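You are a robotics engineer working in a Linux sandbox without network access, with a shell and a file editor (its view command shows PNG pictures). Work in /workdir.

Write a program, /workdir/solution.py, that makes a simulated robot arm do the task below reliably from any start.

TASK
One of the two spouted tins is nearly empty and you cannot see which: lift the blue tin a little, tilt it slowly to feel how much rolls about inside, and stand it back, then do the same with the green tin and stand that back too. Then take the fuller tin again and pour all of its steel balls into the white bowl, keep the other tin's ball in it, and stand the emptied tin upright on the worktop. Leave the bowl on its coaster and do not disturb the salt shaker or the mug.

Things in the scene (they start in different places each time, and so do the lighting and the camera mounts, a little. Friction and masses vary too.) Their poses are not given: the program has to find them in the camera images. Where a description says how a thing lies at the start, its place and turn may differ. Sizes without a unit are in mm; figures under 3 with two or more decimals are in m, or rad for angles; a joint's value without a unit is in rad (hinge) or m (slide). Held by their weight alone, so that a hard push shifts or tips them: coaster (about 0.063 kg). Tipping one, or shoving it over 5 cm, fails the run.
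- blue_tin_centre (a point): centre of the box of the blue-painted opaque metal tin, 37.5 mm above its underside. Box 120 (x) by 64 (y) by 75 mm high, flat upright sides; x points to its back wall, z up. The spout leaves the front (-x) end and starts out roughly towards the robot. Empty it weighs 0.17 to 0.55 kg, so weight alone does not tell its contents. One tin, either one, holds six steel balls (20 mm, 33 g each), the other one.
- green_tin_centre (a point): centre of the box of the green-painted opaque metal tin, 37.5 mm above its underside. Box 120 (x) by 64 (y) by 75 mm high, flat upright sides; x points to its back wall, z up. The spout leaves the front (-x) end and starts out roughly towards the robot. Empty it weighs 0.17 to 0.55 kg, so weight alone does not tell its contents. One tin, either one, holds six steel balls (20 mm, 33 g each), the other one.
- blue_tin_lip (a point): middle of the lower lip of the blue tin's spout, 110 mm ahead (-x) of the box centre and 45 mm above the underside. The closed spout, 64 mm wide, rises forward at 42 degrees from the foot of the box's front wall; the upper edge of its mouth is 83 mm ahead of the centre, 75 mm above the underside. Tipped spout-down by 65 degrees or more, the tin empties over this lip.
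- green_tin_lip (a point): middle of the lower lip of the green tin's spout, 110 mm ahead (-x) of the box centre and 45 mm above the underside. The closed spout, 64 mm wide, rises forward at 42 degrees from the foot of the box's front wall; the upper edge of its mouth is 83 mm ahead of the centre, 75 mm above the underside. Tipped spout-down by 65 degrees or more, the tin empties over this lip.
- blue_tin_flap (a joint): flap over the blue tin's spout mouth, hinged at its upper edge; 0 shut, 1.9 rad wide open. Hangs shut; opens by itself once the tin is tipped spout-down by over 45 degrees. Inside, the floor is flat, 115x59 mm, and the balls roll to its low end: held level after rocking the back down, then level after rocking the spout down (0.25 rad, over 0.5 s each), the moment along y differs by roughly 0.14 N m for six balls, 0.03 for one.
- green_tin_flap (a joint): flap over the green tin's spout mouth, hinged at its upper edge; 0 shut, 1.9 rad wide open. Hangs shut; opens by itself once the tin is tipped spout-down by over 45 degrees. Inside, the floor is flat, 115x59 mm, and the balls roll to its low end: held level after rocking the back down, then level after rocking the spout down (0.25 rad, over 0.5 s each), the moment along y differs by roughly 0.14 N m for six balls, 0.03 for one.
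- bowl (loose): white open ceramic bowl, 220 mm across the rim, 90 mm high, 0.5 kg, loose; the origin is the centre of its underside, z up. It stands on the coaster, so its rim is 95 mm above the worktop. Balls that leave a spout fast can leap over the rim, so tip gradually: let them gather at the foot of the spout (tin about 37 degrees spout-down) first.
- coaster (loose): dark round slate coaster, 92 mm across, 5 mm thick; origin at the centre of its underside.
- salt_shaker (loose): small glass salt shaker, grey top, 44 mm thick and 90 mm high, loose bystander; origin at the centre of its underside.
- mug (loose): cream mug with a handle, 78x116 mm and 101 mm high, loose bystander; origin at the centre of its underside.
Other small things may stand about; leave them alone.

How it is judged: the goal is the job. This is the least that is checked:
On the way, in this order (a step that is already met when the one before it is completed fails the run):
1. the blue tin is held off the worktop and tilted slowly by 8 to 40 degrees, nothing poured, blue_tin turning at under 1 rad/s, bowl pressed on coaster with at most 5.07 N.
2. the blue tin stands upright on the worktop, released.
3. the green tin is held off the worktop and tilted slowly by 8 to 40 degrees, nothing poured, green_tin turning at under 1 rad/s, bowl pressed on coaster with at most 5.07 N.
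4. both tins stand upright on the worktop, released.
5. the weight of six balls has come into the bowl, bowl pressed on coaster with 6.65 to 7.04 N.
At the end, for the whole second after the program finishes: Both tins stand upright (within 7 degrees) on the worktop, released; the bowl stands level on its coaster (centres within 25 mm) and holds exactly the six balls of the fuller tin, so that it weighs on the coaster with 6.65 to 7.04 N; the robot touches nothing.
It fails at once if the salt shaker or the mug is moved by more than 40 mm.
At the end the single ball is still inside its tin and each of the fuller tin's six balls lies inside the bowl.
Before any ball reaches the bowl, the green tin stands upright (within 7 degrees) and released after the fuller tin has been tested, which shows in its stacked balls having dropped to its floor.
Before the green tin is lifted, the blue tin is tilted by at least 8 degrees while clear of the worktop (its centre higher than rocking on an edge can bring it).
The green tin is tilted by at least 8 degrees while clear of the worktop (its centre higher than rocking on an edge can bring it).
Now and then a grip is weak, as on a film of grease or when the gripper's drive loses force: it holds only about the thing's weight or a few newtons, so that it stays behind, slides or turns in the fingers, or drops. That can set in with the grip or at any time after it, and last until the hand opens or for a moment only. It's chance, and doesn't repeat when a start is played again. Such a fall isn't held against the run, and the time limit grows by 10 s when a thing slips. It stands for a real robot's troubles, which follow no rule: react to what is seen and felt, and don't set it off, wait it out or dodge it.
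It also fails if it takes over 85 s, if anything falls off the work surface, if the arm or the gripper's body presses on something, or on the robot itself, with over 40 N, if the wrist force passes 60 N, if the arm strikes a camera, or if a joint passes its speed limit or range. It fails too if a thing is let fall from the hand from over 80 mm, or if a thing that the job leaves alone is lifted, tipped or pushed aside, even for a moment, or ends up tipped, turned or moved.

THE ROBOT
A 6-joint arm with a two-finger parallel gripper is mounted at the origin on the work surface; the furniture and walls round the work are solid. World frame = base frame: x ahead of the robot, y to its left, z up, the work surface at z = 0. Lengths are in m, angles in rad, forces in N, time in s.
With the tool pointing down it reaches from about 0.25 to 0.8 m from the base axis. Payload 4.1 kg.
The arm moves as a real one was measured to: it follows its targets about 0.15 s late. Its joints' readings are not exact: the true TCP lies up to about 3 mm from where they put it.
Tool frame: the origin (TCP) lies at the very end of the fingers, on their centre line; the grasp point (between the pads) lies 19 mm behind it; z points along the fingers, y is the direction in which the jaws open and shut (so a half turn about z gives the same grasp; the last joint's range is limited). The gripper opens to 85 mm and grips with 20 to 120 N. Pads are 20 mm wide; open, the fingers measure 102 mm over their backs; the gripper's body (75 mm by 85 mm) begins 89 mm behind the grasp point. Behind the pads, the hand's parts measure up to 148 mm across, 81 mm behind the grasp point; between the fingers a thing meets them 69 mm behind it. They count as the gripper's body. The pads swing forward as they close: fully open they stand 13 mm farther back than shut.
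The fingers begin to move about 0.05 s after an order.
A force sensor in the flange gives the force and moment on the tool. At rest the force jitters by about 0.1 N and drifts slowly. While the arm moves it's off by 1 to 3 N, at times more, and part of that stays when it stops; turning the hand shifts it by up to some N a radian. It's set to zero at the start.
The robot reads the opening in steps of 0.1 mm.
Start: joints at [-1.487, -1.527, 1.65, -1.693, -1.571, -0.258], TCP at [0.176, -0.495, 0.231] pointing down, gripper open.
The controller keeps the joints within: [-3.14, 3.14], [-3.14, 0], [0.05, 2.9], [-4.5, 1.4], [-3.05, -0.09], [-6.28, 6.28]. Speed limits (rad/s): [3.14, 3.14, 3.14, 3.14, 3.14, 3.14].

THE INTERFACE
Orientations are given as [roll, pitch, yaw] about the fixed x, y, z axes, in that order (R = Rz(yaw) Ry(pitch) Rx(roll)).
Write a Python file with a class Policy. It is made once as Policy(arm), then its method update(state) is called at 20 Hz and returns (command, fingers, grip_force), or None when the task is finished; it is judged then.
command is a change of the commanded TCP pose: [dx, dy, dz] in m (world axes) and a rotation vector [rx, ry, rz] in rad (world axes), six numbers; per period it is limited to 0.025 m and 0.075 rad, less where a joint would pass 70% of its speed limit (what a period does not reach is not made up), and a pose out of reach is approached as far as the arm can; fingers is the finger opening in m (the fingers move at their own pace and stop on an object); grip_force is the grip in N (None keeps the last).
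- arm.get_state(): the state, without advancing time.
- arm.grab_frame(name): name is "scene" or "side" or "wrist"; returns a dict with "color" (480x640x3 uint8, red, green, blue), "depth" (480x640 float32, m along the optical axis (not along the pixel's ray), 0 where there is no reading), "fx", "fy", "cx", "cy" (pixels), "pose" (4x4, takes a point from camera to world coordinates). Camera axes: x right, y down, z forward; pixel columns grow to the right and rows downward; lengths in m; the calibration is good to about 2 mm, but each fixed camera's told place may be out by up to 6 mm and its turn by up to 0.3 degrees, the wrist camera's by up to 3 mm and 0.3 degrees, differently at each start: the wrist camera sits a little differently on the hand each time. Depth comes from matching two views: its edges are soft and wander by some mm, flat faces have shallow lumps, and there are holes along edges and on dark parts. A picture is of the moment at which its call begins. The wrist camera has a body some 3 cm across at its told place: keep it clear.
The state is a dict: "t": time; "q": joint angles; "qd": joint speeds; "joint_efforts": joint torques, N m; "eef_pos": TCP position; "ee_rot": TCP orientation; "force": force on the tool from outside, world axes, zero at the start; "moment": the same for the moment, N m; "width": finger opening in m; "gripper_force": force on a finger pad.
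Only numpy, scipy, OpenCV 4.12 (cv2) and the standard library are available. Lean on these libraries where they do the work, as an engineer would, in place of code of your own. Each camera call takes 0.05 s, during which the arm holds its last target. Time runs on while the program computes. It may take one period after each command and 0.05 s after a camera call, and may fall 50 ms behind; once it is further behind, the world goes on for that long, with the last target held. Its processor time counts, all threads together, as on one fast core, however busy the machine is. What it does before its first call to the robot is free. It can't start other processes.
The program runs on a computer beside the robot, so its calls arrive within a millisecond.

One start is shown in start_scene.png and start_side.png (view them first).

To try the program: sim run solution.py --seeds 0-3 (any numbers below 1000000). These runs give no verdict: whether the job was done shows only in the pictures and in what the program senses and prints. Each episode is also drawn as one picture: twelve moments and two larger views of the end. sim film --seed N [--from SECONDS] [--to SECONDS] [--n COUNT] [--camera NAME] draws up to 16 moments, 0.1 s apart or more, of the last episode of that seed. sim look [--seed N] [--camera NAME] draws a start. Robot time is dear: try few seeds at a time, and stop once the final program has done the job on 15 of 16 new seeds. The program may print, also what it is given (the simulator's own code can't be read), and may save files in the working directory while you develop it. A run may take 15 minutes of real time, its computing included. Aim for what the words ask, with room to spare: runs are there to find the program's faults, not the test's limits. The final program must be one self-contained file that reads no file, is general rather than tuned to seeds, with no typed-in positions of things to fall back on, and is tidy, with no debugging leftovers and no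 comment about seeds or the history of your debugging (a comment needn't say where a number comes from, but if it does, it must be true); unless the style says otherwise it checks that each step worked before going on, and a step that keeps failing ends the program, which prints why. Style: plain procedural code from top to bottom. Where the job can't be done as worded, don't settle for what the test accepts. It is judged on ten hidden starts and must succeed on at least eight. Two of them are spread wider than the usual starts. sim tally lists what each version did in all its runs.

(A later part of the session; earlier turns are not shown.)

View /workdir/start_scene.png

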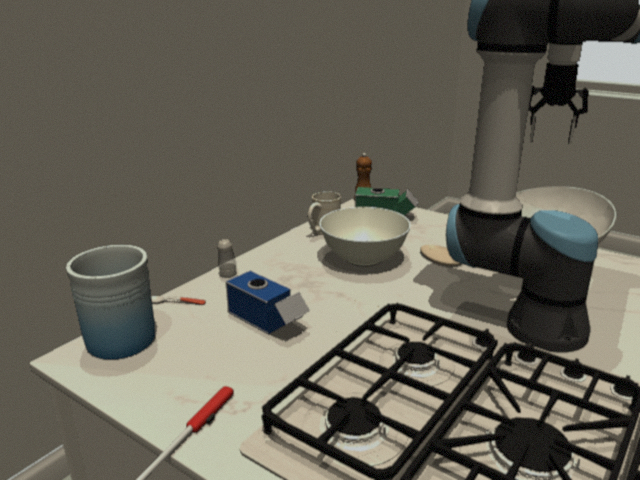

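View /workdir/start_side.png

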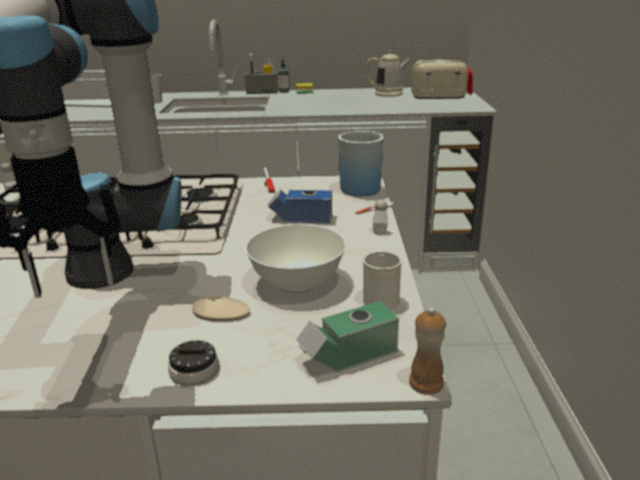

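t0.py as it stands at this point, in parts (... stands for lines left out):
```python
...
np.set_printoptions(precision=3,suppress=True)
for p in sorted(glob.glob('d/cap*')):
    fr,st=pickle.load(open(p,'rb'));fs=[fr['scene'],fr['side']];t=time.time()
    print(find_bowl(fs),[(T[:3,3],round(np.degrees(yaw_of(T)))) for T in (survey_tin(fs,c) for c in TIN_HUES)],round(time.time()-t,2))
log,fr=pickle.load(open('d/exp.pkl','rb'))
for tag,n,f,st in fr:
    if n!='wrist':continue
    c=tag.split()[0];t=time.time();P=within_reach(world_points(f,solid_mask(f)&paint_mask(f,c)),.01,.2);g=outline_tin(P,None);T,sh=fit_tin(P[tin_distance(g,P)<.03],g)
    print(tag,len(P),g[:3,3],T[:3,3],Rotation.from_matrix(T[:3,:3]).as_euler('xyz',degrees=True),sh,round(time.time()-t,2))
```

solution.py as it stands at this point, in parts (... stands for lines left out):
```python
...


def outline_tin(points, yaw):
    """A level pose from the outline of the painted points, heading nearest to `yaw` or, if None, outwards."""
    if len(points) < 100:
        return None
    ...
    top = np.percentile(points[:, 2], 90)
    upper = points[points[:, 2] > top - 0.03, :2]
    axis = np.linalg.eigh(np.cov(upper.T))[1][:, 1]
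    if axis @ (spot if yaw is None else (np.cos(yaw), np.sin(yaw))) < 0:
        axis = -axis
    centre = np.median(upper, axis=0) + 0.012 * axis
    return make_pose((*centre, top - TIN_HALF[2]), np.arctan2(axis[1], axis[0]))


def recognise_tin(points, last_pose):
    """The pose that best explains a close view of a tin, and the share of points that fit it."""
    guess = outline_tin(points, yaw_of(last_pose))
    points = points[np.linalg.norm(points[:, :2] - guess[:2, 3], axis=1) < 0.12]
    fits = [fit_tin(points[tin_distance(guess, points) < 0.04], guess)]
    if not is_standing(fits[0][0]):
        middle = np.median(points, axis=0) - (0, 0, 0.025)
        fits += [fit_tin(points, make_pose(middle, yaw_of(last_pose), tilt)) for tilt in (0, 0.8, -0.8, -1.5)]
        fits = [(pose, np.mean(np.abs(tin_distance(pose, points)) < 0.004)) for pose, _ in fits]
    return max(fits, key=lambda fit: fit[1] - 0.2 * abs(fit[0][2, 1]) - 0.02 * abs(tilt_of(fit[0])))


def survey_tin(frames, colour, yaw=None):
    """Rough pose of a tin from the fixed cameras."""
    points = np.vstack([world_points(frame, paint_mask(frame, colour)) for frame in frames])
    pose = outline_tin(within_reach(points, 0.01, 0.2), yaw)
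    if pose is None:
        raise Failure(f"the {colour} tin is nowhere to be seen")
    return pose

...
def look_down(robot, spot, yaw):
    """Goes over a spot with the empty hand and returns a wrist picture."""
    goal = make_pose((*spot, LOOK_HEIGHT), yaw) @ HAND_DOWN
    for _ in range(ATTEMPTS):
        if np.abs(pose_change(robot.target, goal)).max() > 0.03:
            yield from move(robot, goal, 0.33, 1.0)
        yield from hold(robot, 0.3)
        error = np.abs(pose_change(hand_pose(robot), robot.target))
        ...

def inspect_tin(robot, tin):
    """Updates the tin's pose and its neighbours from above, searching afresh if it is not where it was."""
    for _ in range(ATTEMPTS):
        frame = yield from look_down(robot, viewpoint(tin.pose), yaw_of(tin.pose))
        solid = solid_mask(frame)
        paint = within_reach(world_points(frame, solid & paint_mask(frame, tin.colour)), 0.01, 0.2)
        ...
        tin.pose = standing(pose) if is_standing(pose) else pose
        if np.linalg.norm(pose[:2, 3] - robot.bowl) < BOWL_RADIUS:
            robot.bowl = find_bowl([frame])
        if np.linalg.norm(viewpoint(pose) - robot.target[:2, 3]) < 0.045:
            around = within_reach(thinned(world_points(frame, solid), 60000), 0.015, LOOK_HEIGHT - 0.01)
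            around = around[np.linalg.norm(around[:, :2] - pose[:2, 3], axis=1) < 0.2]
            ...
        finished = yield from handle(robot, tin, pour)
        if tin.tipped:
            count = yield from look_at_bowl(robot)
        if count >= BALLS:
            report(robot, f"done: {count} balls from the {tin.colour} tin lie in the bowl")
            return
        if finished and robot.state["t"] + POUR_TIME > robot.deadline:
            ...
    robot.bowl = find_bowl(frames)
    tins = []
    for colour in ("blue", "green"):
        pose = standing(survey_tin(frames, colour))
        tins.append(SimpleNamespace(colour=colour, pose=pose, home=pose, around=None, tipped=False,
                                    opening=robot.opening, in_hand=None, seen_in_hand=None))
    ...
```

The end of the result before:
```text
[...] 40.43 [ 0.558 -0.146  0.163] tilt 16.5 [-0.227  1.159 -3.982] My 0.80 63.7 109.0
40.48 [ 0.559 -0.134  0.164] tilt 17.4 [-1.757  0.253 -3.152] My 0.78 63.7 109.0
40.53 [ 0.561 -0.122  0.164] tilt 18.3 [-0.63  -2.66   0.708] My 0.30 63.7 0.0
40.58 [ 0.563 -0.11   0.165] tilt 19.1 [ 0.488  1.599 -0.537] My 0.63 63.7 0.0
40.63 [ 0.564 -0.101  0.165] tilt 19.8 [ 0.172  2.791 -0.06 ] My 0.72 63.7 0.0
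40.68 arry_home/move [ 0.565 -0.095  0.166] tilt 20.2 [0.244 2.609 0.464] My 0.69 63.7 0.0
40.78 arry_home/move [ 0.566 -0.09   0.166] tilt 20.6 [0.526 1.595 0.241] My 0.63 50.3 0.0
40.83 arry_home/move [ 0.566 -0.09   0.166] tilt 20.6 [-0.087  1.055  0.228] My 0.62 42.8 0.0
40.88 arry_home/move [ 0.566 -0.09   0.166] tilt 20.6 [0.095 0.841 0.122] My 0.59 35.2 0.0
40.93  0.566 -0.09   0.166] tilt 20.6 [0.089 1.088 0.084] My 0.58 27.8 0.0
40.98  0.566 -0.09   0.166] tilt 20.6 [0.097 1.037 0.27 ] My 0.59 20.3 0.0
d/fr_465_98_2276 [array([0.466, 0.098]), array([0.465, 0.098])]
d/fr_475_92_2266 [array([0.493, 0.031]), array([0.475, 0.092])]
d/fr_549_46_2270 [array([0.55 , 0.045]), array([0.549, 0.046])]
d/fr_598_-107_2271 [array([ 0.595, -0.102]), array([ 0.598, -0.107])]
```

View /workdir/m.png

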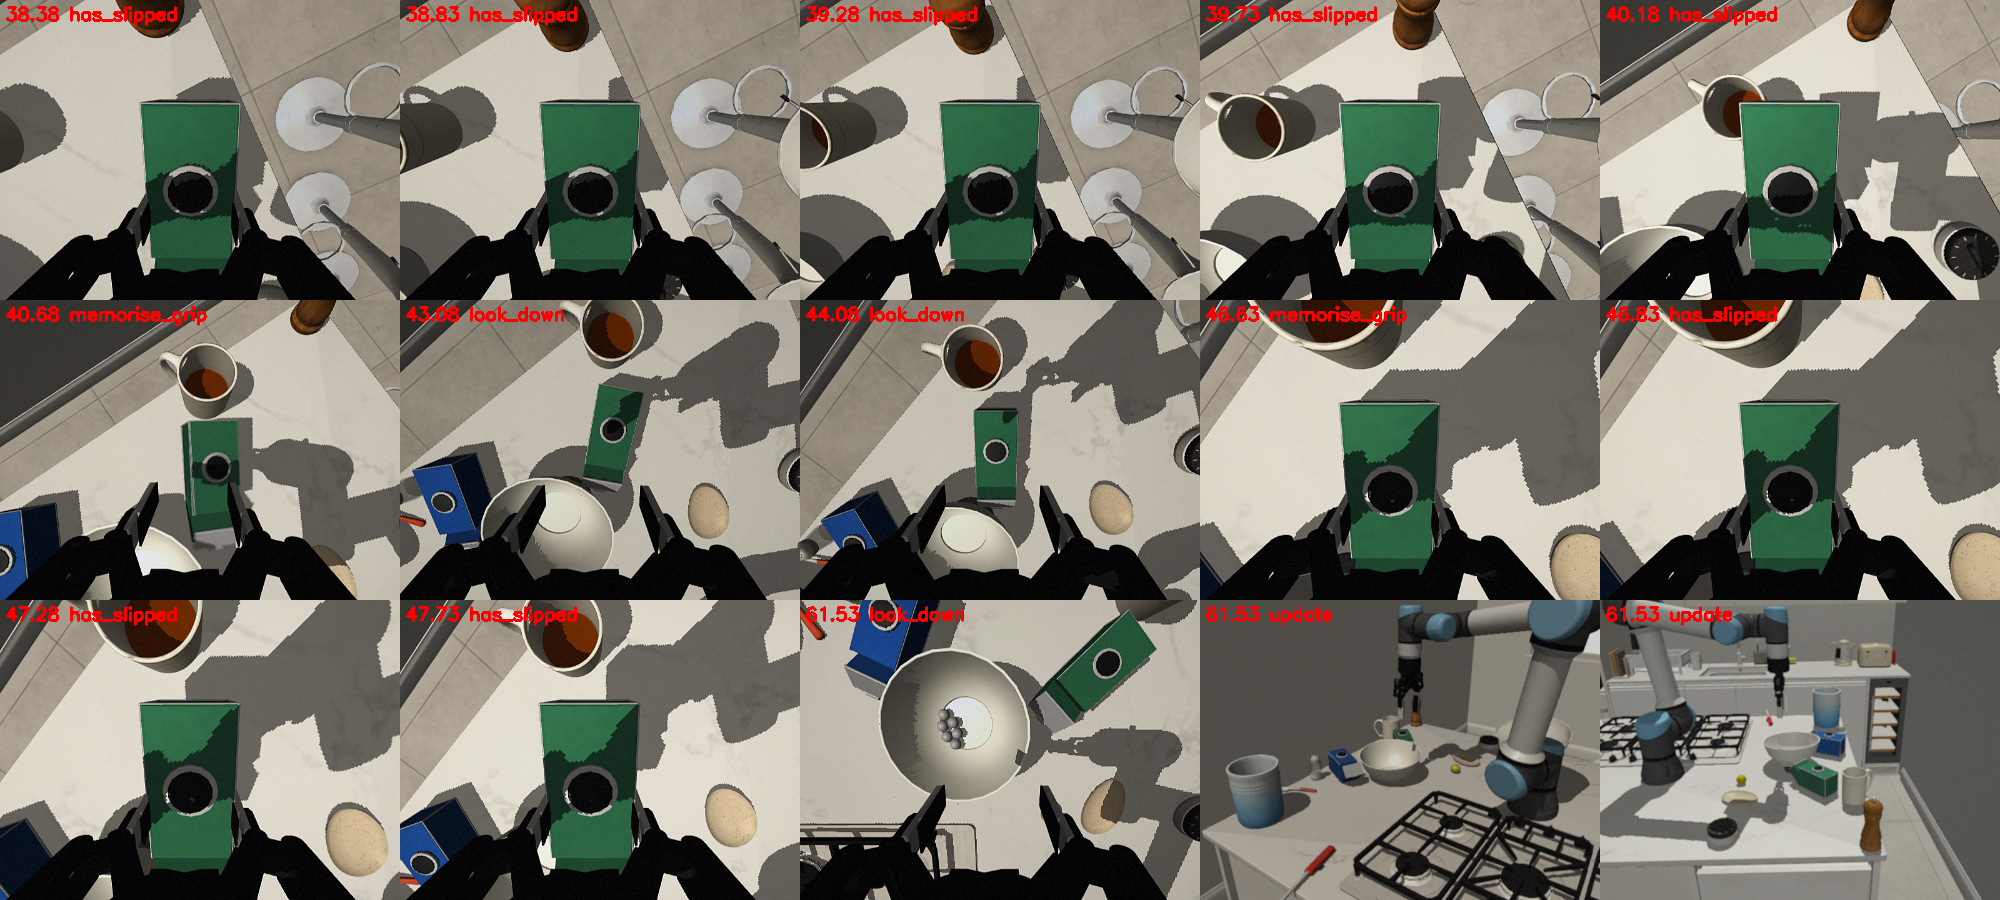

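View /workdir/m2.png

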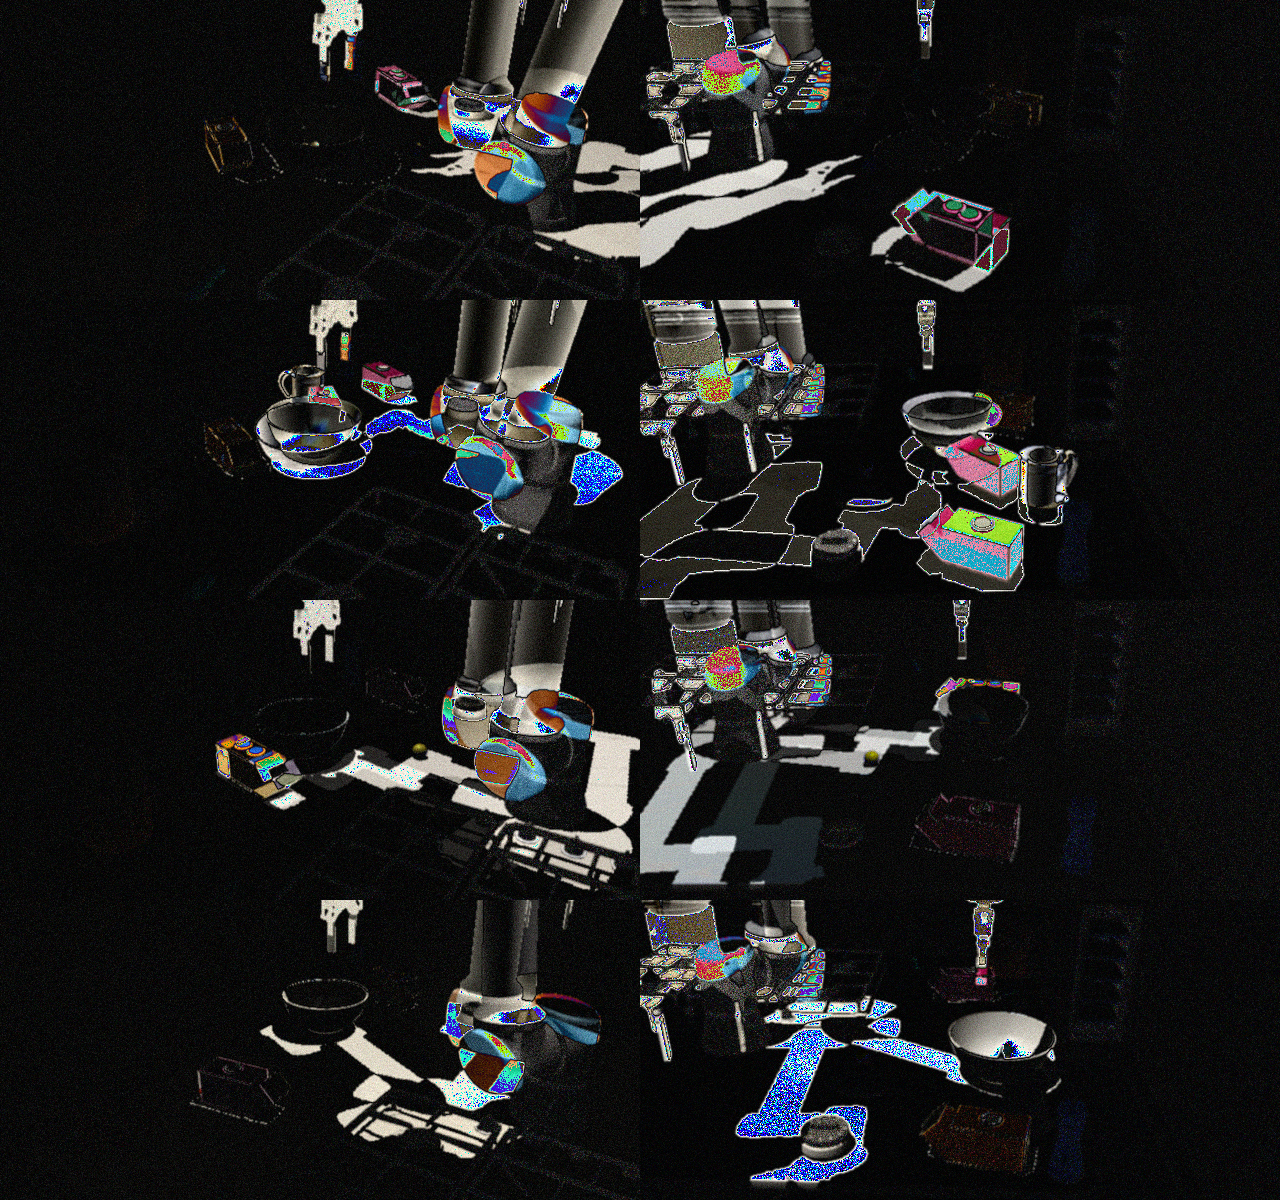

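```bash
cd /workdir; python3 - <<'E'
s=open('solution.py').read()
def rep(a,b):
    global s
    assert a in s,a
    s=s.replace(a,b)
def block(a,b,new):
    global s
    i=s.index(a);j=s.index(b,i);s=s[:i]+new+s[j:]
rep("heading nearest to `yaw` or, if None, outwards.","with the heading nearer to `yaw`.")
rep("axis @ (spot if yaw is None else (np.cos(yaw), np.sin(yaw)))","axis @ (np.cos(yaw), np.sin(yaw))")
rep("def survey_tin(frames, colour, yaw=None)","def survey_tin(frames, colour, yaw)")
rep("standing(survey_tin(frames, colour))","standing(survey_tin(frames, colour, 0.0))")
block("def recognise_tin","def survey_tin",'''def recognise_tin(points, last_pose):
    """The pose that best explains a close view of a tin, and the share of points that fit it."""
    def merit(fit):
        pose, share = fit
        return share + 0.02 * pose[:3, 0] @ last_pose[:3, 0] - 0.2 * abs(pose[2, 1])

    guess = outline_tin(points, yaw_of(last_pose))
    points = points[np.linalg.norm(points[:, :2] - guess[:2, 3], axis=1) < 0.12]
    close = points[tin_distance(guess, points) < 0.04]
    fits = [fit_tin(close, start) for start in (guess, guess @ make_pose((-0.024, 0, 0), np.pi))]
    if not is_standing(max(fits, key=merit)[0]):
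        middle = np.median(points, axis=0) - (0, 0, 0.025)
        fits += [fit_tin(points, make_pose(middle, yaw_of(last_pose), tilt)) for tilt in (0, 0.8, -0.8, -1.5)]
        fits = [(pose, np.mean(np.abs(tin_distance(pose, points)) < 0.004)) for pose, _ in fits]
    return max(fits, key=merit)


''')
rep("if np.linalg.norm(viewpoint(pose) - robot.target[:2, 3]) < 0.045:","aligned = np.cos(yaw_of(pose) - yaw_of(robot.target @ HAND_DOWN)) > 0.9\n        if aligned and np.linalg.norm(viewpoint(pose) - robot.target[:2, 3]) < 0.045:")
rep('''    count = 0
    for _ in range(ATTEMPTS):
        finished''','''    coaster = robot.bowl
    count = 0
    for _ in range(ATTEMPTS):
        finished''')
rep('''        if count >= BALLS:
''','''        if np.linalg.norm(robot.bowl - coaster) > 0.025:
            raise Failure(f"the bowl, with {count} balls in it, has been knocked from its place")
        if count >= BALLS:
''')
open('solution.py','w').write(s)
E
cat > t5.py <<'E'
from solution import *
import solution,pickle,glob,kin
np.set_printoptions(precision=2,suppress=True)
for d in sorted(glob.glob('d/fr_*')):
  o=[]
  for p in sorted(glob.glob(d+'/*')):
    t,who,n,f,st=pickle.load(open(p,'rb'))
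    if who=='look_down' and abs(st['ee_rot'][2])>.001:
      f=levelled(f)
      for c in TIN_HUES:
        P=within_reach(world_points(f,solid_mask(f)&paint_mask(f,c)),.01,.2);P=P[np.linalg.norm(P[:,:2]-st['eef_pos'][:2],axis=1)<.12]
        if len(P)<4000: continue
        T,sh=recognise_tin(P,make_pose(yaw=st['ee_rot'][2]));T2,sh2=recognise_tin(P,make_pose(yaw=st['ee_rot'][2]+np.pi))
        g=outline_tin(P,st['ee_rot'][2]+np.pi)
        o.append(f"{sh:.2f}/{fit_tin(P,g)[1]:.2f} z{(T[2,3]-.0375)*1e3:.1f} {np.cos(yaw_of(T)-yaw_of(T2)):.0f}")
  print(o)
for b in [(.36,0),(.38,.15),(.38,-.15),(.42,-.04),(.68,.15),(.68,-.15)]:
    yaw=np.arctan2(b[1],b[0])+POUR_YAW;q=np.array([0,-1.5,1.6,-1.7,-1.57,0])
    for tl,h in zip(POUR_TILTS,POUR_LIP_HEIGHTS):
        T=make_pose((b[0]+.012*np.cos(yaw),b[1]+.012*np.sin(yaw),h),yaw,tl)@make_pose(-TIN_LIP)@make_pose((-.018,0,-.0075))@HAND_DOWN
        q,c=kin.ik(T[:3,3],T[:3,:3],q)
        if tl in POUR_TILTS[[0,-1]]: print(b,q,c<1e-8,kin.chain(q)[2][:3,3],kin.chain(q)[3][:3,3])
E
python3 t5.py; OMP_NUM_THREADS=1 sed -i 's/survey_tin(fs,c)/survey_tin(fs,c,0)/; s/outline_tin(P,None)/outline_tin(P,0)/' t0.py; python3 t0.py | head -18
```

```bash
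cd /workdir; cat solution.py
```

```text
['1.00/0.85 z-1.1 1', '1.00/0.82 z-0.7 1', '1.00/0.84 z0.5 1', '1.00/0.83 z0.5 1', '1.00/0.85 z0.6 1', '1.00/0.84 z0.5 1', '1.00/0.85 z0.6 1', '1.00/0.84 z0.6 1', '1.00/0.84 z0.6 1', '1.00/0.84 z0.6 1', '1.00/0.86 z0.7 1', '1.00/0.85 z0.6 1']
['1.00/0.84 z-0.5 1', '1.00/0.84 z-0.3 1', '1.00/0.85 z0.7 1', '1.00/0.84 z0.6 1', '1.00/0.84 z0.6 1', '1.00/0.85 z-0.7 1', '1.00/0.85 z-0.8 1', '1.00/0.86 z-0.8 1']
['1.00/0.84 z-0.1 1', '1.00/1.00 z-0.2 -1', '1.00/0.84 z-0.1 1', '1.00/0.84 z-0.1 1', '1.00/0.84 z-0.1 1', '1.00/0.85 z0.1 1', '1.00/0.85 z0.1 1', '1.00/0.85 z0.0 1', '1.00/0.84 z0.1 1']
['1.00/0.86 z0.2 1', '1.00/0.84 z0.1 1', '1.00/0.83 z-0.0 1', '1.00/0.90 z0.1 1', '1.00/0.85 z0.2 1', '1.00/0.52 z50.0 -1', '1.00/0.39 z50.3 -1', '1.00/0.70 z50.3 -1', '1.00/0.85 z0.1 1']
(0.36, 0) [-0.35 -1.91  2.32 -2.39 -1.71  0.32] True [ 0.21 -0.08  0.41] [0.25 0.05 0.41]
(0.36, 0) [ 0.13 -1.07  2.77 -4.44 -2.36  0.29] True [0.15 0.02 0.15] [0.13 0.15 0.15]
(0.38, 0.15) [ 0.07 -1.76  2.22 -2.43 -1.73  0.36] True [0.27 0.02 0.41] [0.26 0.15 0.41]
(0.38, 0.15) [ 0.48 -1.09  2.66 -4.32 -2.33  0.28] True [0.18 0.09 0.15] [0.11 0.21 0.15]
(0.38, -0.15) [-0.68 -1.76  2.22 -2.43 -1.73  0.36] True [ 0.21 -0.17  0.41] [ 0.29 -0.07  0.41]
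(0.38, -0.15) [-0.27 -1.09  2.66 -4.32 -2.33  0.28] True [ 0.19 -0.05  0.15] [0.23 0.07 0.15]
(0.42, -0.04) [-0.39 -1.73  2.19 -2.44 -1.74  0.37] True [ 0.26 -0.11  0.41] [0.31 0.01 0.41]
(0.42, -0.04) [ 0.   -1.09  2.63 -4.29 -2.33  0.27] True [0.21 0.   0.15] [0.21 0.13 0.15]
(0.68, 0.15) [ 0.04 -1.09  1.42 -2.29 -1.78  0.48] True [0.57 0.03 0.41] [0.56 0.16 0.41]
(0.68, 0.15) [ 0.26 -0.86  1.89 -3.8  -2.28  0.25] True [0.46 0.12 0.15] [0.43 0.25 0.15]
(0.68, -0.15) [-0.39 -1.09  1.42 -2.29 -1.78  0.48] True [ 0.53 -0.22  0.41] [ 0.58 -0.09  0.41]
(0.68, -0.15) [-0.17 -0.86  1.89 -3.8  -2.28  0.25] True [ 0.47 -0.08  0.15] [0.49 0.05 0.15]
[0.614 0.077] [(array([ 0.531, -0.212,  0.034]), 28), (array([0.458, 0.443, 0.034]), 2)] 0.12
[0.508 0.023] [(array([0.525, 0.362, 0.041]), -18), (array([ 0.554, -0.235,  0.041]), 11)] 0.08
[0.465 0.098] [(array([0.63 , 0.195, 0.041]), -43), (array([ 0.47 , -0.328,  0.041]), -28)] 0.08
[0.594 0.037] [(array([ 0.585, -0.289,  0.036]), -19), (array([0.408, 0.247, 0.039]), -38)] 0.07
[0.495 0.019] [(array([ 0.489, -0.352,  0.039]), -2), (array([0.45 , 0.289, 0.041]), -13)] 0.1
[ 0.596 -0.103] [(array([ 0.558, -0.403,  0.033]), -12), (array([0.537, 0.292, 0.035]), 17)] 0.08
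[0.587 0.005] [(array([ 0.487, -0.329,  0.038]), -28), (array([0.566, 0.252, 0.034]), 1)] 0.1
[ 0.423 -0.049] [(array([0.57 , 0.264, 0.036]), -20), (array([ 0.496, -0.275,  0.035]), 21)] 0.08
[0.467 0.057] [(array([0.479, 0.434, 0.033]), -21), (array([ 0.466, -0.228,  0.034]), -7)] 0.11
[0.606 0.108] [(array([ 0.557, -0.382,  0.033]), 25), (array([0.496, 0.323, 0.036]), 10)] 0.12
[0.493 0.036] [(array([0.633, 0.172, 0.039]), -40), (array([ 0.535, -0.396,  0.039]), -27)] 0.11
[0.518 0.028] [(array([0.443, 0.384, 0.035]), -15), (array([ 0.517, -0.167,  0.034]), 24)] 0.12
[0.484 0.052] [(array([ 0.5  , -0.353,  0.041]), 11), (array([0.456, 0.316, 0.038]), 4)] 0.11
[ 0.532 -0.074] [(array([0.546, 0.291, 0.039]), -19), (array([ 0.521, -0.332,  0.037]), -15)] 0.1
[0.555 0.047] [(array([0.588, 0.229, 0.042]), -19), (array([ 0.523, -0.377,  0.039]), -15)] 0.11
[0.544 0.057] [(array([ 0.603, -0.183,  0.036]), 23), (array([0.497, 0.375, 0.037]), 24)] 0.11
[ 0.467 -0.026] [(array([0.498, 0.263, 0.043]), -9), (array([ 0.456, -0.366,  0.041]), -28)] 0.11
[0.451 0.063] [(array([ 0.58 , -0.269,  0.037]), -20), (array([0.43 , 0.44 , 0.037]), 33)] 0.12
```

```text
"""Feel which of two tins holds more balls and pour that one into the bowl.

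The job is written as generators: every `yield` is one control period. Poses are 4x4 matrices.
A tin's frame has its origin at the centre of the box, x to the back wall and z up.
A positive tilt lowers the spout.
"""
from itertools import product
from types import SimpleNamespace

import cv2
import numpy as np
from scipy import ndimage
from scipy.optimize import least_squares
from scipy.spatial.transform import Rotation

PERIOD = 0.05
TIME_LIMIT = 85.0
SLIP_ALLOWANCE = 10.0
POUR_TIME = 26.0        # from the look into the bowl, through a pour, to the next look
WATCH_EVERY = 8         # periods between pictures of a held tin
ATTEMPTS = 6
GRIP_FORCE = 100.0
MAX_WRIST_FORCE = 35.0

TIN_HALF = np.array([0.060, 0.032, 0.0375])
TIN_LIP = np.array([-0.110, 0.0, 0.0075])
TIN_CORNERS = np.array([(x, y, z) for y in (-0.032, 0.032) for x, z in
                        [(0.06, 0.0375), (0.06, -0.0375), (-0.06, -0.0375), (-0.11, 0.0075), (-0.083, 0.0375)]])
TIN_HUES = {"blue": (103, 122), "green": (55, 88)}
BOWL_RADIUS = 0.103     # of the wall just under the rim
BOWL_RIM = 0.095
BALL_RADIUS = 0.010
BALLS = 6

LOOK_HEIGHT = 0.21      # TCP height for looking, and for travelling with an empty hand
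CARRY_HEIGHT = 0.125    # a carried tin's lowest point: above the bowl and the mug
ROCK_LIFT = 0.052
ROCK_TILT = 0.30
REST_TILT = 0.06        # nearly level, yet enough to keep the balls at the low end
HAND_TILTS = (-0.3, 0.85)       # how far the hand may lean near the worktop
ROOM = 0.010            # gap wanted between the hand or tin and anything else

LEAST_CONTRAST = 0.02   # N m between the tins' rolling moments; five balls more give about 0.11

POUR_YAW = np.radians(-40)              # from the bowl's bearing; keeps the wrist clear of the arm
POUR_TILTS = np.radians([25, 37, 46, 56, 74])
POUR_LIP_HEIGHTS = [0.143, 0.108, 0.090, 0.076, 0.070]


class Failure(Exception):
    """The job cannot go on."""


class Upset(Exception):
    """The tin moved in the fingers, or the hand met something."""


def report(robot, text):
    print(f"{robot.state['t']:.1f} s: {text}")


# ---------------------------------------------------------------- geometry

def make_pose(position=(0, 0, 0), yaw=0.0, tilt=0.0, roll=0.0):
    pose = np.eye(4)
    pose[:3, :3] = Rotation.from_euler("ZYX", [yaw, -tilt, roll]).as_matrix()
    pose[:3, 3] = position
    return pose


def yaw_of(pose):
    """Heading of a tin, taken from its y axis so that it holds at any tilt."""
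    return np.arctan2(-pose[0, 1], pose[1, 1])


def tilt_of(pose):
    return np.arctan2(pose[2, 0], pose[2, 2])


def raised(pose, height):
    return make_pose((0, 0, height)) @ pose


def standing(pose):
    """The tin's pose if it stood upright on the worktop at the same spot."""
    return make_pose((*pose[:2, 3], TIN_HALF[2]), yaw_of(pose))


def is_standing(pose):
    return pose[2, 2] > np.cos(np.radians(5)) and abs(pose[2, 3] - TIN_HALF[2]) < 0.006


def lowest_point(tin_pose):
    return (TIN_CORNERS @ tin_pose[2, :3]).min() + tin_pose[2, 3]


def to_frame(pose, points):
    return (points - pose[:3, 3]) @ pose[:3, :3]


def pose_change(start, goal):
    """Translation and rotation vector, in world axes, from one pose to another."""
    return np.r_[goal[:3, 3] - start[:3, 3], Rotation.from_matrix(goal[:3, :3] @ start[:3, :3].T).as_rotvec()]


def changed(pose, change):
    result = pose.copy()
    result[:3, :3] = Rotation.from_rotvec(change[3:]).as_matrix() @ pose[:3, :3]
    result[:3, 3] += change[:3]
    return result


def box_distance(points, centre, half):
    """Signed distance to a box aligned with the axes."""
    excess = np.abs(points - centre) - half
    return np.linalg.norm(np.maximum(excess, 0), axis=1) + np.minimum(excess.max(axis=1), 0)


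SPOUT_FRAME = make_pose((-0.060, 0, -0.0375), tilt=np.radians(-42))
HAND_DOWN = make_pose(roll=np.pi)
BETWEEN_PADS = np.array([1, 1, 1, 0, 1, 0])     # a held tin can only turn about the jaws' axis


def tin_distance(pose, points):
    local = to_frame(pose, points)
    spout = box_distance(to_frame(SPOUT_FRAME, local), (-0.0336, 0, 0.0202), (0.0336, 0.032, 0.0202))
    return np.minimum(box_distance(local, 0, TIN_HALF), spout)


def hand_distance(pose, opening, points):
    local = to_frame(pose, points)
    fingers = box_distance(local, (0, 0, -0.025), (0.012, opening / 2 + 0.009, 0.025))
    knuckles = box_distance(local, (0, 0, -0.085), (0.020, opening / 2 + 0.032, 0.035))
    body = box_distance(local, (0, 0, -0.200), (0.040, 0.045, 0.092))
    camera = box_distance(local, (0.070, 0, -0.195), (0.035, 0.025, 0.025))
    return np.minimum.reduce([fingers, knuckles, body, camera])


# ---------------------------------------------------------------- seeing

def paint_mask(frame, colour):
    low, high = TIN_HUES[colour]
    hsv = cv2.cvtColor(cv2.blur(frame["color"], (3, 3)), cv2.COLOR_RGB2HSV)
    return cv2.inRange(hsv, (low, 75, 20), (high, 255, 255)) > 0


def world_points(frame, mask=True):
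    rows, cols = np.nonzero((frame["depth"] > 0) & mask)
    rays = np.c_[(cols - frame["cx"]) / frame["fx"], (rows - frame["cy"]) / frame["fy"], np.ones(len(rows))]
    return (rays * frame["depth"][rows, cols, None]) @ frame["pose"][:3, :3].T + frame["pose"][:3, 3]


def levelled(frame):
    """The frame with its height error taken out, so that the worktop lies at zero."""
    worktop = within_reach(thinned(world_points(frame), 5000), -0.012, 0.012)
    return {**frame, "pose": raised(frame["pose"], -np.median(worktop[:, 2]))}


def solid_mask(frame):
    """Leaves out the smeared depth on the far side of edges."""
    depth = np.where(frame["depth"] > 0, frame["depth"], 9).astype(np.float32)
    return depth - cv2.erode(depth, np.ones((7, 7), np.uint8)) < 0.008


def within_reach(points, low, high):
    radius = np.hypot(points[:, 0], points[:, 1])
    return points[(points[:, 2] > low) & (points[:, 2] < high) & (radius > 0.28) & (radius < 0.9)]


def thinned(points, count):
    return points[::max(1, len(points) // count)]


def best_spot(points, kernel, cell):
    """Where a kernel best matches the points' footprint on the worktop."""
    edges = np.arange(-1, 1 + cell / 2, cell)
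    footprint = np.minimum(np.histogram2d(points[:, 0], points[:, 1], (edges, edges))[0], 3)
    score = cv2.filter2D(footprint, -1, kernel.astype(float))
    return edges[list(np.unravel_index(score.argmax(), score.shape))] + cell / 2


def fit_tin(points, guess, free=np.ones(6)):
    """Refines the free parts of a tin's pose on points of its paint; also returns the share of points that fit."""
    points = thinned(points, 600)

    def residuals(change):
        pose = changed(guess, free * change)
        local = to_frame(pose, points)
        back_gap = TIN_HALF[0] - np.percentile(local[:, 0], 99.5)
        sideways = np.maximum(np.abs(local[:, 1]) - 0.027, 0)
        return np.r_[tin_distance(pose, points), sideways, np.full(10, back_gap), 0.005 * change]

    change = least_squares(residuals, np.zeros(6), loss="soft_l1", f_scale=0.002,
                           x_scale=[0.05] * 3 + [1] * 3, ftol=1e-4, max_nfev=25).x
    pose = changed(guess, free * change)
    return pose, np.mean(np.abs(tin_distance(pose, points)) < 0.004)


def outline_tin(points, yaw):
    """A level pose from the outline of the painted points, with the heading nearer to `yaw`."""
    if len(points) < 100:
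        return None
    spot = best_spot(points, cv2.getStructuringElement(cv2.MORPH_ELLIPSE, (11, 11)), 0.01)
    points = points[np.linalg.norm(points[:, :2] - spot, axis=1) < 0.11]
    top = np.percentile(points[:, 2], 90)
    upper = points[points[:, 2] > top - 0.03, :2]
    axis = np.linalg.eigh(np.cov(upper.T))[1][:, 1]
    if axis @ (np.cos(yaw), np.sin(yaw)) < 0:
        axis = -axis
    centre = np.median(upper, axis=0) + 0.012 * axis
    return make_pose((*centre, top - TIN_HALF[2]), np.arctan2(axis[1], axis[0]))


def recognise_tin(points, last_pose):
    """The pose that best explains a close view of a tin, and the share of points that fit it."""
    def merit(fit):
        pose, share = fit
        return share + 0.02 * pose[:3, 0] @ last_pose[:3, 0] - 0.2 * abs(pose[2, 1])

    guess = outline_tin(points, yaw_of(last_pose))
    points = points[np.linalg.norm(points[:, :2] - guess[:2, 3], axis=1) < 0.12]
    close = points[tin_distance(guess, points) < 0.04]
    fits = [fit_tin(close, start) for start in (guess, guess @ make_pose((-0.024, 0, 0), np.pi))]
    if not is_standing(max(fits, key=merit)[0]):
        middle = np.median(points, axis=0) - (0, 0, 0.025)
        fits += [fit_tin(points, make_pose(middle, yaw_of(last_pose), tilt)) for tilt in (0, 0.8, -0.8, -1.5)]
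        fits = [(pose, np.mean(np.abs(tin_distance(pose, points)) < 0.004)) for pose, _ in fits]
    return max(fits, key=merit)


def survey_tin(frames, colour, yaw):
    """Rough pose of a tin from the fixed cameras."""
    points = np.vstack([world_points(frame, paint_mask(frame, colour)) for frame in frames])
    pose = outline_tin(within_reach(points, 0.01, 0.2), yaw)
    if pose is None:
        raise Failure(f"the {colour} tin is nowhere to be seen")
    return pose


def find_bowl(frames):
    """Centre of the bowl's rim, seen from above."""
    points = np.vstack([world_points(frame, ~paint_mask(frame, "blue") & ~paint_mask(frame, "green"))
                        for frame in frames])
    points = within_reach(points, BOWL_RIM - 0.025, BOWL_RIM + 0.005)
    radius = np.hypot(*np.mgrid[-24:25, -24:25]) * 0.005
    centre = best_spot(points, (np.abs(radius - BOWL_RADIUS) < 0.008) - 0.5 * (radius < 0.08), 0.005)
    rim = points[np.abs(np.linalg.norm(points[:, :2] - centre, axis=1) - BOWL_RADIUS) < 0.012, :2]
    bearings = np.arctan2(*(rim - centre).T)
    if np.count_nonzero(np.histogram(bearings, 24, (-np.pi, np.pi))[0]) < 10:
        raise Failure("the bowl's rim is not to be seen")
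    return least_squares(lambda c: np.linalg.norm(rim - c, axis=1) - BOWL_RADIUS, centre,
                         loss="soft_l1", f_scale=0.003).x


def count_balls(frame, bowl):
    """Counts the round bumps that stand on the bowl's floor."""
    depth = cv2.medianBlur(frame["depth"], 3)
    points = world_points({**frame, "depth": depth})
    ring = (np.linalg.norm(points[:, :2] - bowl, axis=1) / 0.003).astype(int)
    inside = (ring < 24) & (points[:, 2] < BOWL_RIM)
    floor = [np.percentile(points[ring == index, 2], 15) if np.any(ring == index) else 1 for index in range(24)]
    floor = np.minimum.accumulate(floor[::-1])[::-1]
    bumps = np.zeros(depth.shape, np.uint8)
    bumps[depth > 0] = inside & (points[:, 2] > floor[np.minimum(ring, 23)] + 0.9 * BALL_RADIUS)
    if not bumps.any():
        return 0
    radius = frame["fx"] * BALL_RADIUS / np.median(depth[bumps > 0])
    disc = cv2.getStructuringElement(cv2.MORPH_ELLIPSE, (2 * round(0.9 * radius) + 1,) * 2)
    cover = cv2.filter2D(bumps.astype(np.float32), -1, disc / disc.sum())
    count = 0
    while cover.max() > 0.65:
        cv2.circle(cover, cv2.minMaxLoc(cover)[3], round(1.55 * radius), 0, -1)
        count += 1
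    return count


def fixed_frames(robot):
    return [robot.arm.grab_frame(name) for name in ("scene", "side")]


def hand_pose(robot):
    roll, pitch, yaw = robot.state["ee_rot"]
    return make_pose(robot.state["eef_pos"], yaw, -pitch, roll)


def memorise_grip(robot, tin, guess):
    """Measures the tin's pose in the hand and keeps the picture to notice slips by."""
    frame = robot.arm.grab_frame("wrist")
    mask = paint_mask(frame, tin.colour) & (frame["depth"] > 0) & (frame["depth"] < 0.25)
    mask &= solid_mask(frame)
    if mask.sum() < 1500:
        return None
    robot.watched = (ndimage.binary_erosion(mask), frame["depth"], robot.state["gripper_force"])
    points = to_frame(hand_pose(robot), world_points(frame, mask))
    starts = [guess @ make_pose(tilt=tilt) for tilt in (0, -0.6, 0.6)]
    best = (None, 0.6)
    for start in starts:
        best = max(best, fit_tin(points, start, BETWEEN_PADS), key=lambda fit: fit[1])
        if best[1] > 0.9:
            break
    return best[0]


def has_slipped(robot):
    """Whether the tin is gone, the grip has slackened or, by a picture now and then, the tin has moved."""
    if not fingers_hold_tin(robot):
        return True
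    if not robot.watched:
        return False
    mask, before, grip = robot.watched
    if robot.state["gripper_force"] < 0.5 * grip - 5:
        return True
    if robot.ticks % WATCH_EVERY:
        return False
    now = robot.arm.grab_frame("wrist")["depth"][mask]
    return np.mean((now > 0) & (np.abs(now - before[mask]) > 0.003)) > 0.10


def fingers_hold_tin(robot):
    return abs(robot.state["width"] - 2 * TIN_HALF[1]) < 0.007


# ---------------------------------------------------------------- moving

def step(robot, pose):
    """Commands one period's motion towards a TCP pose."""
    change = pose_change(robot.target, pose)
    change /= max(1, np.linalg.norm(change[:3]) / 0.024, np.linalg.norm(change[3:]) / 0.07)
    robot.target = changed(robot.target, change)
    robot.ticks += 1
    yield change, robot.opening, GRIP_FORCE


def careful_step(robot, pose):
    """A step that halts the arm on a bump or a slip."""
    heading = pose[:3, 3] - robot.target[:3, 3]
    yield from step(robot, pose)
    force = robot.state["force"]
    trouble = None
    if np.linalg.norm(force) > MAX_WRIST_FORCE and force @ heading < 0:
        trouble = "the hand met something"
    elif robot.holding and has_slipped(robot):
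        trouble = "the tin slipped"
        robot.deadline = TIME_LIMIT + SLIP_ALLOWANCE
    if trouble:
        robot.watched = None
        if heading[2] < 0 or np.linalg.norm(force) > MAX_WRIST_FORCE:
            here = hand_pose(robot)     # the arm lags, so its target lies beyond the trouble
            yield from step(robot, here)
            yield from step(robot, here)
        for _ in range(3):
            yield from step(robot, robot.target)
        raise Upset(trouble)


def step_count(robot, duration):
    """While a tin is watched, some periods are spent on pictures."""
    return max(1, round(duration / (PERIOD * (1 + bool(robot.watched) / WATCH_EVERY))))


def follow(robot, pose_at, duration):
    """Runs smoothly through the TCP poses pose_at(0) to pose_at(1)."""
    count = step_count(robot, duration)
    speed = np.sin(np.pi * (np.arange(count) + 0.5) / count) ** 0.7
    for share in np.cumsum(speed) / speed.sum():
        yield from careful_step(robot, pose_at(share))


def move(robot, goal, speed=0.3, turn_rate=0.8):
    start = robot.target
    change = pose_change(start, goal)
    duration = 0.4 + max(np.linalg.norm(change[:3]) / speed, np.linalg.norm(change[3:]) / turn_rate)
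    yield from follow(robot, lambda share: changed(start, share * change), duration)
    yield from careful_step(robot, goal)


def hold(robot, duration):
    """Keeps still and returns the moments felt."""
    moments = []
    for _ in range(step_count(robot, duration)):
        yield from careful_step(robot, robot.target)
        moments.append(robot.state["moment"])
    return np.array(moments)


def look_down(robot, spot, yaw):
    """Goes over a spot with the empty hand and returns a wrist picture."""
    goal = make_pose((*spot, LOOK_HEIGHT), yaw) @ HAND_DOWN
    for _ in range(ATTEMPTS):
        if np.abs(pose_change(robot.target, goal)).max() > 0.03:
            yield from move(robot, goal, 0.33, 1.0)
        yield from hold(robot, 0.3)
        error = np.abs(pose_change(hand_pose(robot), robot.target))
        if error[:3].max() < 0.004 and error[3:].max() < 0.01:
            return levelled(robot.arm.grab_frame("wrist"))
        yield from hold(robot, 0.3)
        robot.target = hand_pose(robot)
    raise Failure("the arm cannot get above the thing it is to look at")


# ---------------------------------------------------------------- handling a tin

def viewpoint(pose):
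    """Where the hand goes to see a tin's top face."""
    return pose[:2, 3] + 0.08 * pose[:2, 2]


def inspect_tin(robot, tin):
    """Updates the tin's pose and its neighbours from above, searching afresh if it is not where it was."""
    for _ in range(ATTEMPTS):
        frame = yield from look_down(robot, viewpoint(tin.pose), yaw_of(tin.pose))
        solid = solid_mask(frame)
        paint = within_reach(world_points(frame, solid & paint_mask(frame, tin.colour)), 0.01, 0.2)
        paint = paint[np.linalg.norm(paint[:, :2] - tin.pose[:2, 3], axis=1) < 0.16]
        pose, share = recognise_tin(paint, tin.pose) if len(paint) > 1000 else (None, 0)
        if share < 0.7:
            tin.pose = survey_tin(fixed_frames(robot), tin.colour, yaw_of(tin.pose))
            continue
        if abs(pose[2, 1]) > 0.7 or not is_standing(pose) and lowest_point(pose) < -0.006:
            raise Failure(f"the {tin.colour} tin has fallen on its side")
        tin.pose = standing(pose) if is_standing(pose) else pose
        if np.linalg.norm(pose[:2, 3] - robot.bowl) < BOWL_RADIUS:
            robot.bowl = find_bowl([frame])
        aligned = np.cos(yaw_of(pose) - yaw_of(robot.target @ HAND_DOWN)) > 0.9
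        if aligned and np.linalg.norm(viewpoint(pose) - robot.target[:2, 3]) < 0.045:
            around = within_reach(thinned(world_points(frame, solid), 60000), 0.015, LOOK_HEIGHT - 0.01)
            around = around[np.linalg.norm(around[:, :2] - pose[:2, 3], axis=1) < 0.2]
            tin.around = thinned(around[tin_distance(pose, around) > 0.008], 2500)
            return
    raise Failure(f"the {tin.colour} tin does not lie in a way that can be made out")


def first_with_room(options, distances):
    """The first option that keeps ROOM from the neighbours, or else the roomiest; a few stray points are let be."""
    gaps = []
    for option in options:
        gaps.append(np.sort(np.r_[distances(*option), np.ones(3)])[2])
        if gaps[-1] >= ROOM:
            return option
    if max(gaps) < -0.006:
        raise Failure("there is no room for the hand beside the tin")
    return options[int(np.argmax(gaps))]


def pick(robot, tin):
    """Grips the tin across its sides; returns whether the hand is square to it.

    The grip lies ahead of the centre, so that a tin that comes loose does not swing spout-down.
    """
    yield from inspect_tin(robot, tin)
    if is_standing(tin.pose):
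        tin.home = tin.pose
    askew = np.clip(tilt_of(tin.pose), *HAND_TILTS) - tilt_of(tin.pose)
    top = (TIN_CORNERS @ make_pose(tilt=-askew)[2, :3]).max()
    options = [(tin.pose @ make_pose(tilt=askew) @ make_pose((along, 0, top - depth)) @ HAND_DOWN, opening)
               for along, depth, opening in product((-0.018, -0.030, -0.005, -0.042, 0.012),
                                                    (0.045, 0.035, 0.025), (0.084, 0.079))]
    grasp, robot.opening = first_with_room(options, lambda pose, width: hand_distance(pose, width, tin.around))
    tin.opening = robot.opening
    yield from move(robot, grasp @ make_pose((0, 0, -0.065)))
    yield from move(robot, grasp, 0.12)
    yield from hold(robot, 0.2)
    robot.opening = 0.0
    yield from hold(robot, 0.45)
    tin.in_hand = np.linalg.inv(grasp) @ tin.pose
    tin.seen_in_hand = memorise_grip(robot, tin, tin.in_hand) if fingers_hold_tin(robot) else None
    robot.holding = tin.seen_in_hand is not None
    if not robot.holding:
        raise Upset("the fingers did not close on the tin")
    if robot.state["gripper_force"] < 0.6 * GRIP_FORCE:
        raise Upset("the grip is weak")
    return abs(askew) < 0.2


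def hand_for(tin, tin_pose):
    return tin_pose @ np.linalg.inv(tin.in_hand)


def carry_home(robot, tin):
    """Moves a tin that has shifted in the fingers up, or if it is high enough, over its place."""
    height = lowest_point(robot.target @ tin.in_hand)
    if height < CARRY_HEIGHT - 0.015:
        yield from move(robot, raised(robot.target, CARRY_HEIGHT - height))
    else:
        upright_hand = make_pose(yaw=yaw_of(tin.home)) @ HAND_DOWN
        hang = max(-lowest_point(upright_hand @ tin.in_hand), 0.05)
        yield from move(robot, make_pose((*tin.home[:2, 3], CARRY_HEIGHT + hang)) @ upright_hand)
    yield from hold(robot, 0.15)


def lower(robot, tin, gap):
    """Brings the tin down to a gap above its place, as level as the hand can hold it."""
    hand_tilt = tilt_of(hand_for(tin, tin.home) @ HAND_DOWN)
    goal = tin.home @ make_pose(tilt=np.clip(hand_tilt, *HAND_TILTS) - hand_tilt)
    goal = raised(goal, gap - lowest_point(goal))
    if np.linalg.norm(tin.pose[:2, 3] - goal[:2, 3]) > 0.010:
        yield from move(robot, hand_for(tin, raised(goal, max(0, lowest_point(tin.pose) - gap))))
    yield from move(robot, hand_for(tin, goal), 0.16, 0.6)


def touch_down(robot):
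    """Creeps down until the worktop takes the tin's weight."""
    hanging = robot.state["force"][2]
    for _ in range(30):
        yield from careful_step(robot, raised(robot.target, -0.0004))
        if robot.state["force"][2] > hanging + 4:
            break


def update_in_hand(robot, tin):
    """Measures how far the tin has moved in the fingers since it was last seen."""
    seen = memorise_grip(robot, tin, tin.seen_in_hand)
    if seen is not None:
        tin.in_hand = seen @ np.linalg.inv(tin.seen_in_hand) @ tin.in_hand
        tin.seen_in_hand = seen


def put_down(robot, tin):
    """Stands the tin on its place, following any slips, lets go and rises."""
    if robot.holding:
        tin.pose = robot.target @ tin.in_hand
    for _ in range(3 * ATTEMPTS):
        if not robot.holding or not fingers_hold_tin(robot):
            break
        loose = not robot.watched
        if loose:
            update_in_hand(robot, tin)
        tin.pose = robot.target @ tin.in_hand
        if lowest_point(tin.pose) < 0.003:
            break
        try:
            if np.linalg.norm(robot.target[:2, 3] - tin.home[:2, 3]) > 0.07:
                robot.watched = None
                yield from carry_home(robot, tin)
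            elif loose and lowest_point(tin.pose) > 0.035:
                robot.watched = None    # a sliding tin has to come down without further halts
                yield from lower(robot, tin, 0.02)
                yield from hold(robot, 0.2)
            else:
                yield from lower(robot, tin, 0.004)
                yield from touch_down(robot)
                tin.pose = tin.home
                break
        except Upset as upset:
            report(robot, f"{upset} on the way down")
    else:
        raise Failure(f"the {tin.colour} tin cannot be put down")
    robot.holding, robot.watched = False, None
    robot.opening = tin.opening
    for _ in range(9):
        yield from step(robot, robot.target)
    yield from move(robot, raised(robot.target, max(0, LOOK_HEIGHT - robot.target[2, 3])))


def handle(robot, tin, action):
    """Picks the tin up, does the action and sees to it that the tin stands again.

    Returns the action's result, or None if it was cut short.
    """
    result = None
    for _ in range(ATTEMPTS):
        try:
            square = yield from pick(robot, tin)
            if square and result is None:
                result = yield from action(robot, tin)
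        except Upset as upset:
            report(robot, upset)
        yield from put_down(robot, tin)
        yield from inspect_tin(robot, tin)
        if is_standing(tin.pose):
            return result
    raise Failure(f"the {tin.colour} tin will not stand upright")


def rocking_spot(tin):
    """A pose a little above the tin's place with room to rock."""
    def distances(spot):
        poses = [spot @ make_pose(tilt=tilt) for tilt in (-ROCK_TILT, 0, ROCK_TILT)]
        return np.minimum.reduce([np.minimum(tin_distance(pose, tin.around),
                                             hand_distance(hand_for(tin, pose), 2 * TIN_HALF[1], tin.around))
                                  for pose in poses])

    shifts = sorted(product((0, -0.015, -0.03, 0.015), (0, -0.012, 0.012)), key=np.linalg.norm)
    return first_with_room([(tin.home @ make_pose((*shift, ROCK_LIFT)),) for shift in shifts], distances)[0]


def feel(robot, tin):
    """Rocks the held tin both ways; returns the moment by which its contents shift."""
    spot = rocking_spot(tin)
    yield from move(robot, hand_for(tin, raised(tin.home, ROCK_LIFT)), 0.15)
    if not np.allclose(spot, raised(tin.home, ROCK_LIFT)):
        yield from move(robot, hand_for(tin, spot), 0.15)
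    tilts = np.array([-ROCK_TILT, -REST_TILT, ROCK_TILT, REST_TILT])
    moments = []
    for tilt in tilts:
        yield from move(robot, hand_for(tin, spot @ make_pose(tilt=tilt)), turn_rate=0.5)
        yield from hold(robot, 0.35)
        felt = yield from hold(robot, 0.6 if tilt > 0 else 0.4)
        moments.append(np.mean(felt @ spot[:3, 1]))
    # The rigid load's moment is smooth in the tilt; the balls add a jump where its sign changes.
    terms = np.c_[np.sin(tilts), np.cos(tilts), -np.sign(tilts) * np.cos(tilts) / 2]
    shift = np.linalg.lstsq(terms, moments)[0][2]
    report(robot, f"the {tin.colour} tin's contents shift by {shift:.3f} N m")
    return shift


def pour(robot, tin):
    """Tips the held tin out over the bowl and brings it back."""
    yaw = np.arctan2(robot.bowl[1], robot.bowl[0]) + POUR_YAW
    lip = robot.bowl + 0.012 * np.array([np.cos(yaw), np.sin(yaw)])

    def hand_at(tilt):
        lip_pose = make_pose((*lip, np.interp(tilt, POUR_TILTS, POUR_LIP_HEIGHTS)), yaw, tilt)
        return hand_for(tin, lip_pose @ make_pose(-TIN_LIP))

    def tip(start, end, duration):
        yield from follow(robot, lambda share: hand_at(start + share * (end - start)), duration)

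    arrive, gather, _, flow, empty = POUR_TILTS
    now = robot.target @ tin.in_hand
    yield from move(robot, raised(robot.target, CARRY_HEIGHT - lowest_point(now)), 0.2)
    yield from move(robot, hand_at(arrive), 0.22, 0.6)
    tin.tipped = True
    yield from tip(arrive, gather, 0.7)
    yield from hold(robot, 0.2)
    yield from tip(gather, flow, 1.8)
    yield from tip(flow, empty, 0.9)
    yield from hold(robot, 0.7)
    yield from tip(empty, arrive, 1.8)
    yield from move(robot, hand_for(tin, raised(tin.home, CARRY_HEIGHT)), 0.22, 0.6)
    return True


# ---------------------------------------------------------------- the job

def look_at_bowl(robot):
    """Updates the bowl's place and returns the number of balls in it."""
    frame = yield from look_down(robot, robot.bowl - (0.05, 0), 0.0)
    robot.bowl = find_bowl([frame])
    return count_balls(frame, robot.bowl)


def test_tin(robot, tin):
    for _ in range(ATTEMPTS):
        shift = yield from handle(robot, tin, feel)
        if shift is not None:
            return shift
    raise Failure(f"the {tin.colour} tin cannot be held long enough to feel its contents")


def empty_tin(robot, tin):
    """Pours until all the balls are seen in the bowl."""
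    coaster = robot.bowl
    count = 0
    for _ in range(ATTEMPTS):
        finished = yield from handle(robot, tin, pour)
        if tin.tipped:
            count = yield from look_at_bowl(robot)
        if np.linalg.norm(robot.bowl - coaster) > 0.025:
            raise Failure(f"the bowl, with {count} balls in it, has been knocked from its place")
        if count >= BALLS:
            report(robot, f"done: {count} balls from the {tin.colour} tin lie in the bowl")
            return
        if finished and robot.state["t"] + POUR_TIME > robot.deadline:
            break
    raise Failure(f"only {count} balls are to be seen in the bowl")


def job(robot):
    robot.target = hand_pose(robot)
    frames = fixed_frames(robot)
    robot.bowl = find_bowl(frames)
    tins = []
    for colour in ("blue", "green"):
        pose = standing(survey_tin(frames, colour, 0.0))
        tins.append(SimpleNamespace(colour=colour, pose=pose, home=pose, around=None, tipped=False,
                                    opening=robot.opening, in_hand=None, seen_in_hand=None))
    blue, green = tins

    blue_shift = yield from test_tin(robot, blue)
    yield from look_at_bowl(robot)
    green_shift = yield from test_tin(robot, green)
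    if abs(blue_shift - green_shift) < LEAST_CONTRAST:
        raise Failure("the tins feel alike, so there is no telling which to pour")
    yield from empty_tin(robot, blue if blue_shift > green_shift else green)


class Policy:
    def __init__(self, arm):
        self.robot = SimpleNamespace(arm=arm, state=None, target=None, opening=0.084,
                                     ticks=0, holding=False, watched=None, bowl=None, deadline=TIME_LIMIT)
        self.job = job(self.robot)

    def update(self, state):
        self.robot.state = state
        try:
            return next(self.job, None)
        except (Failure, Upset) as reason:
            report(self.robot, f"giving up: {reason}")
            return None
```

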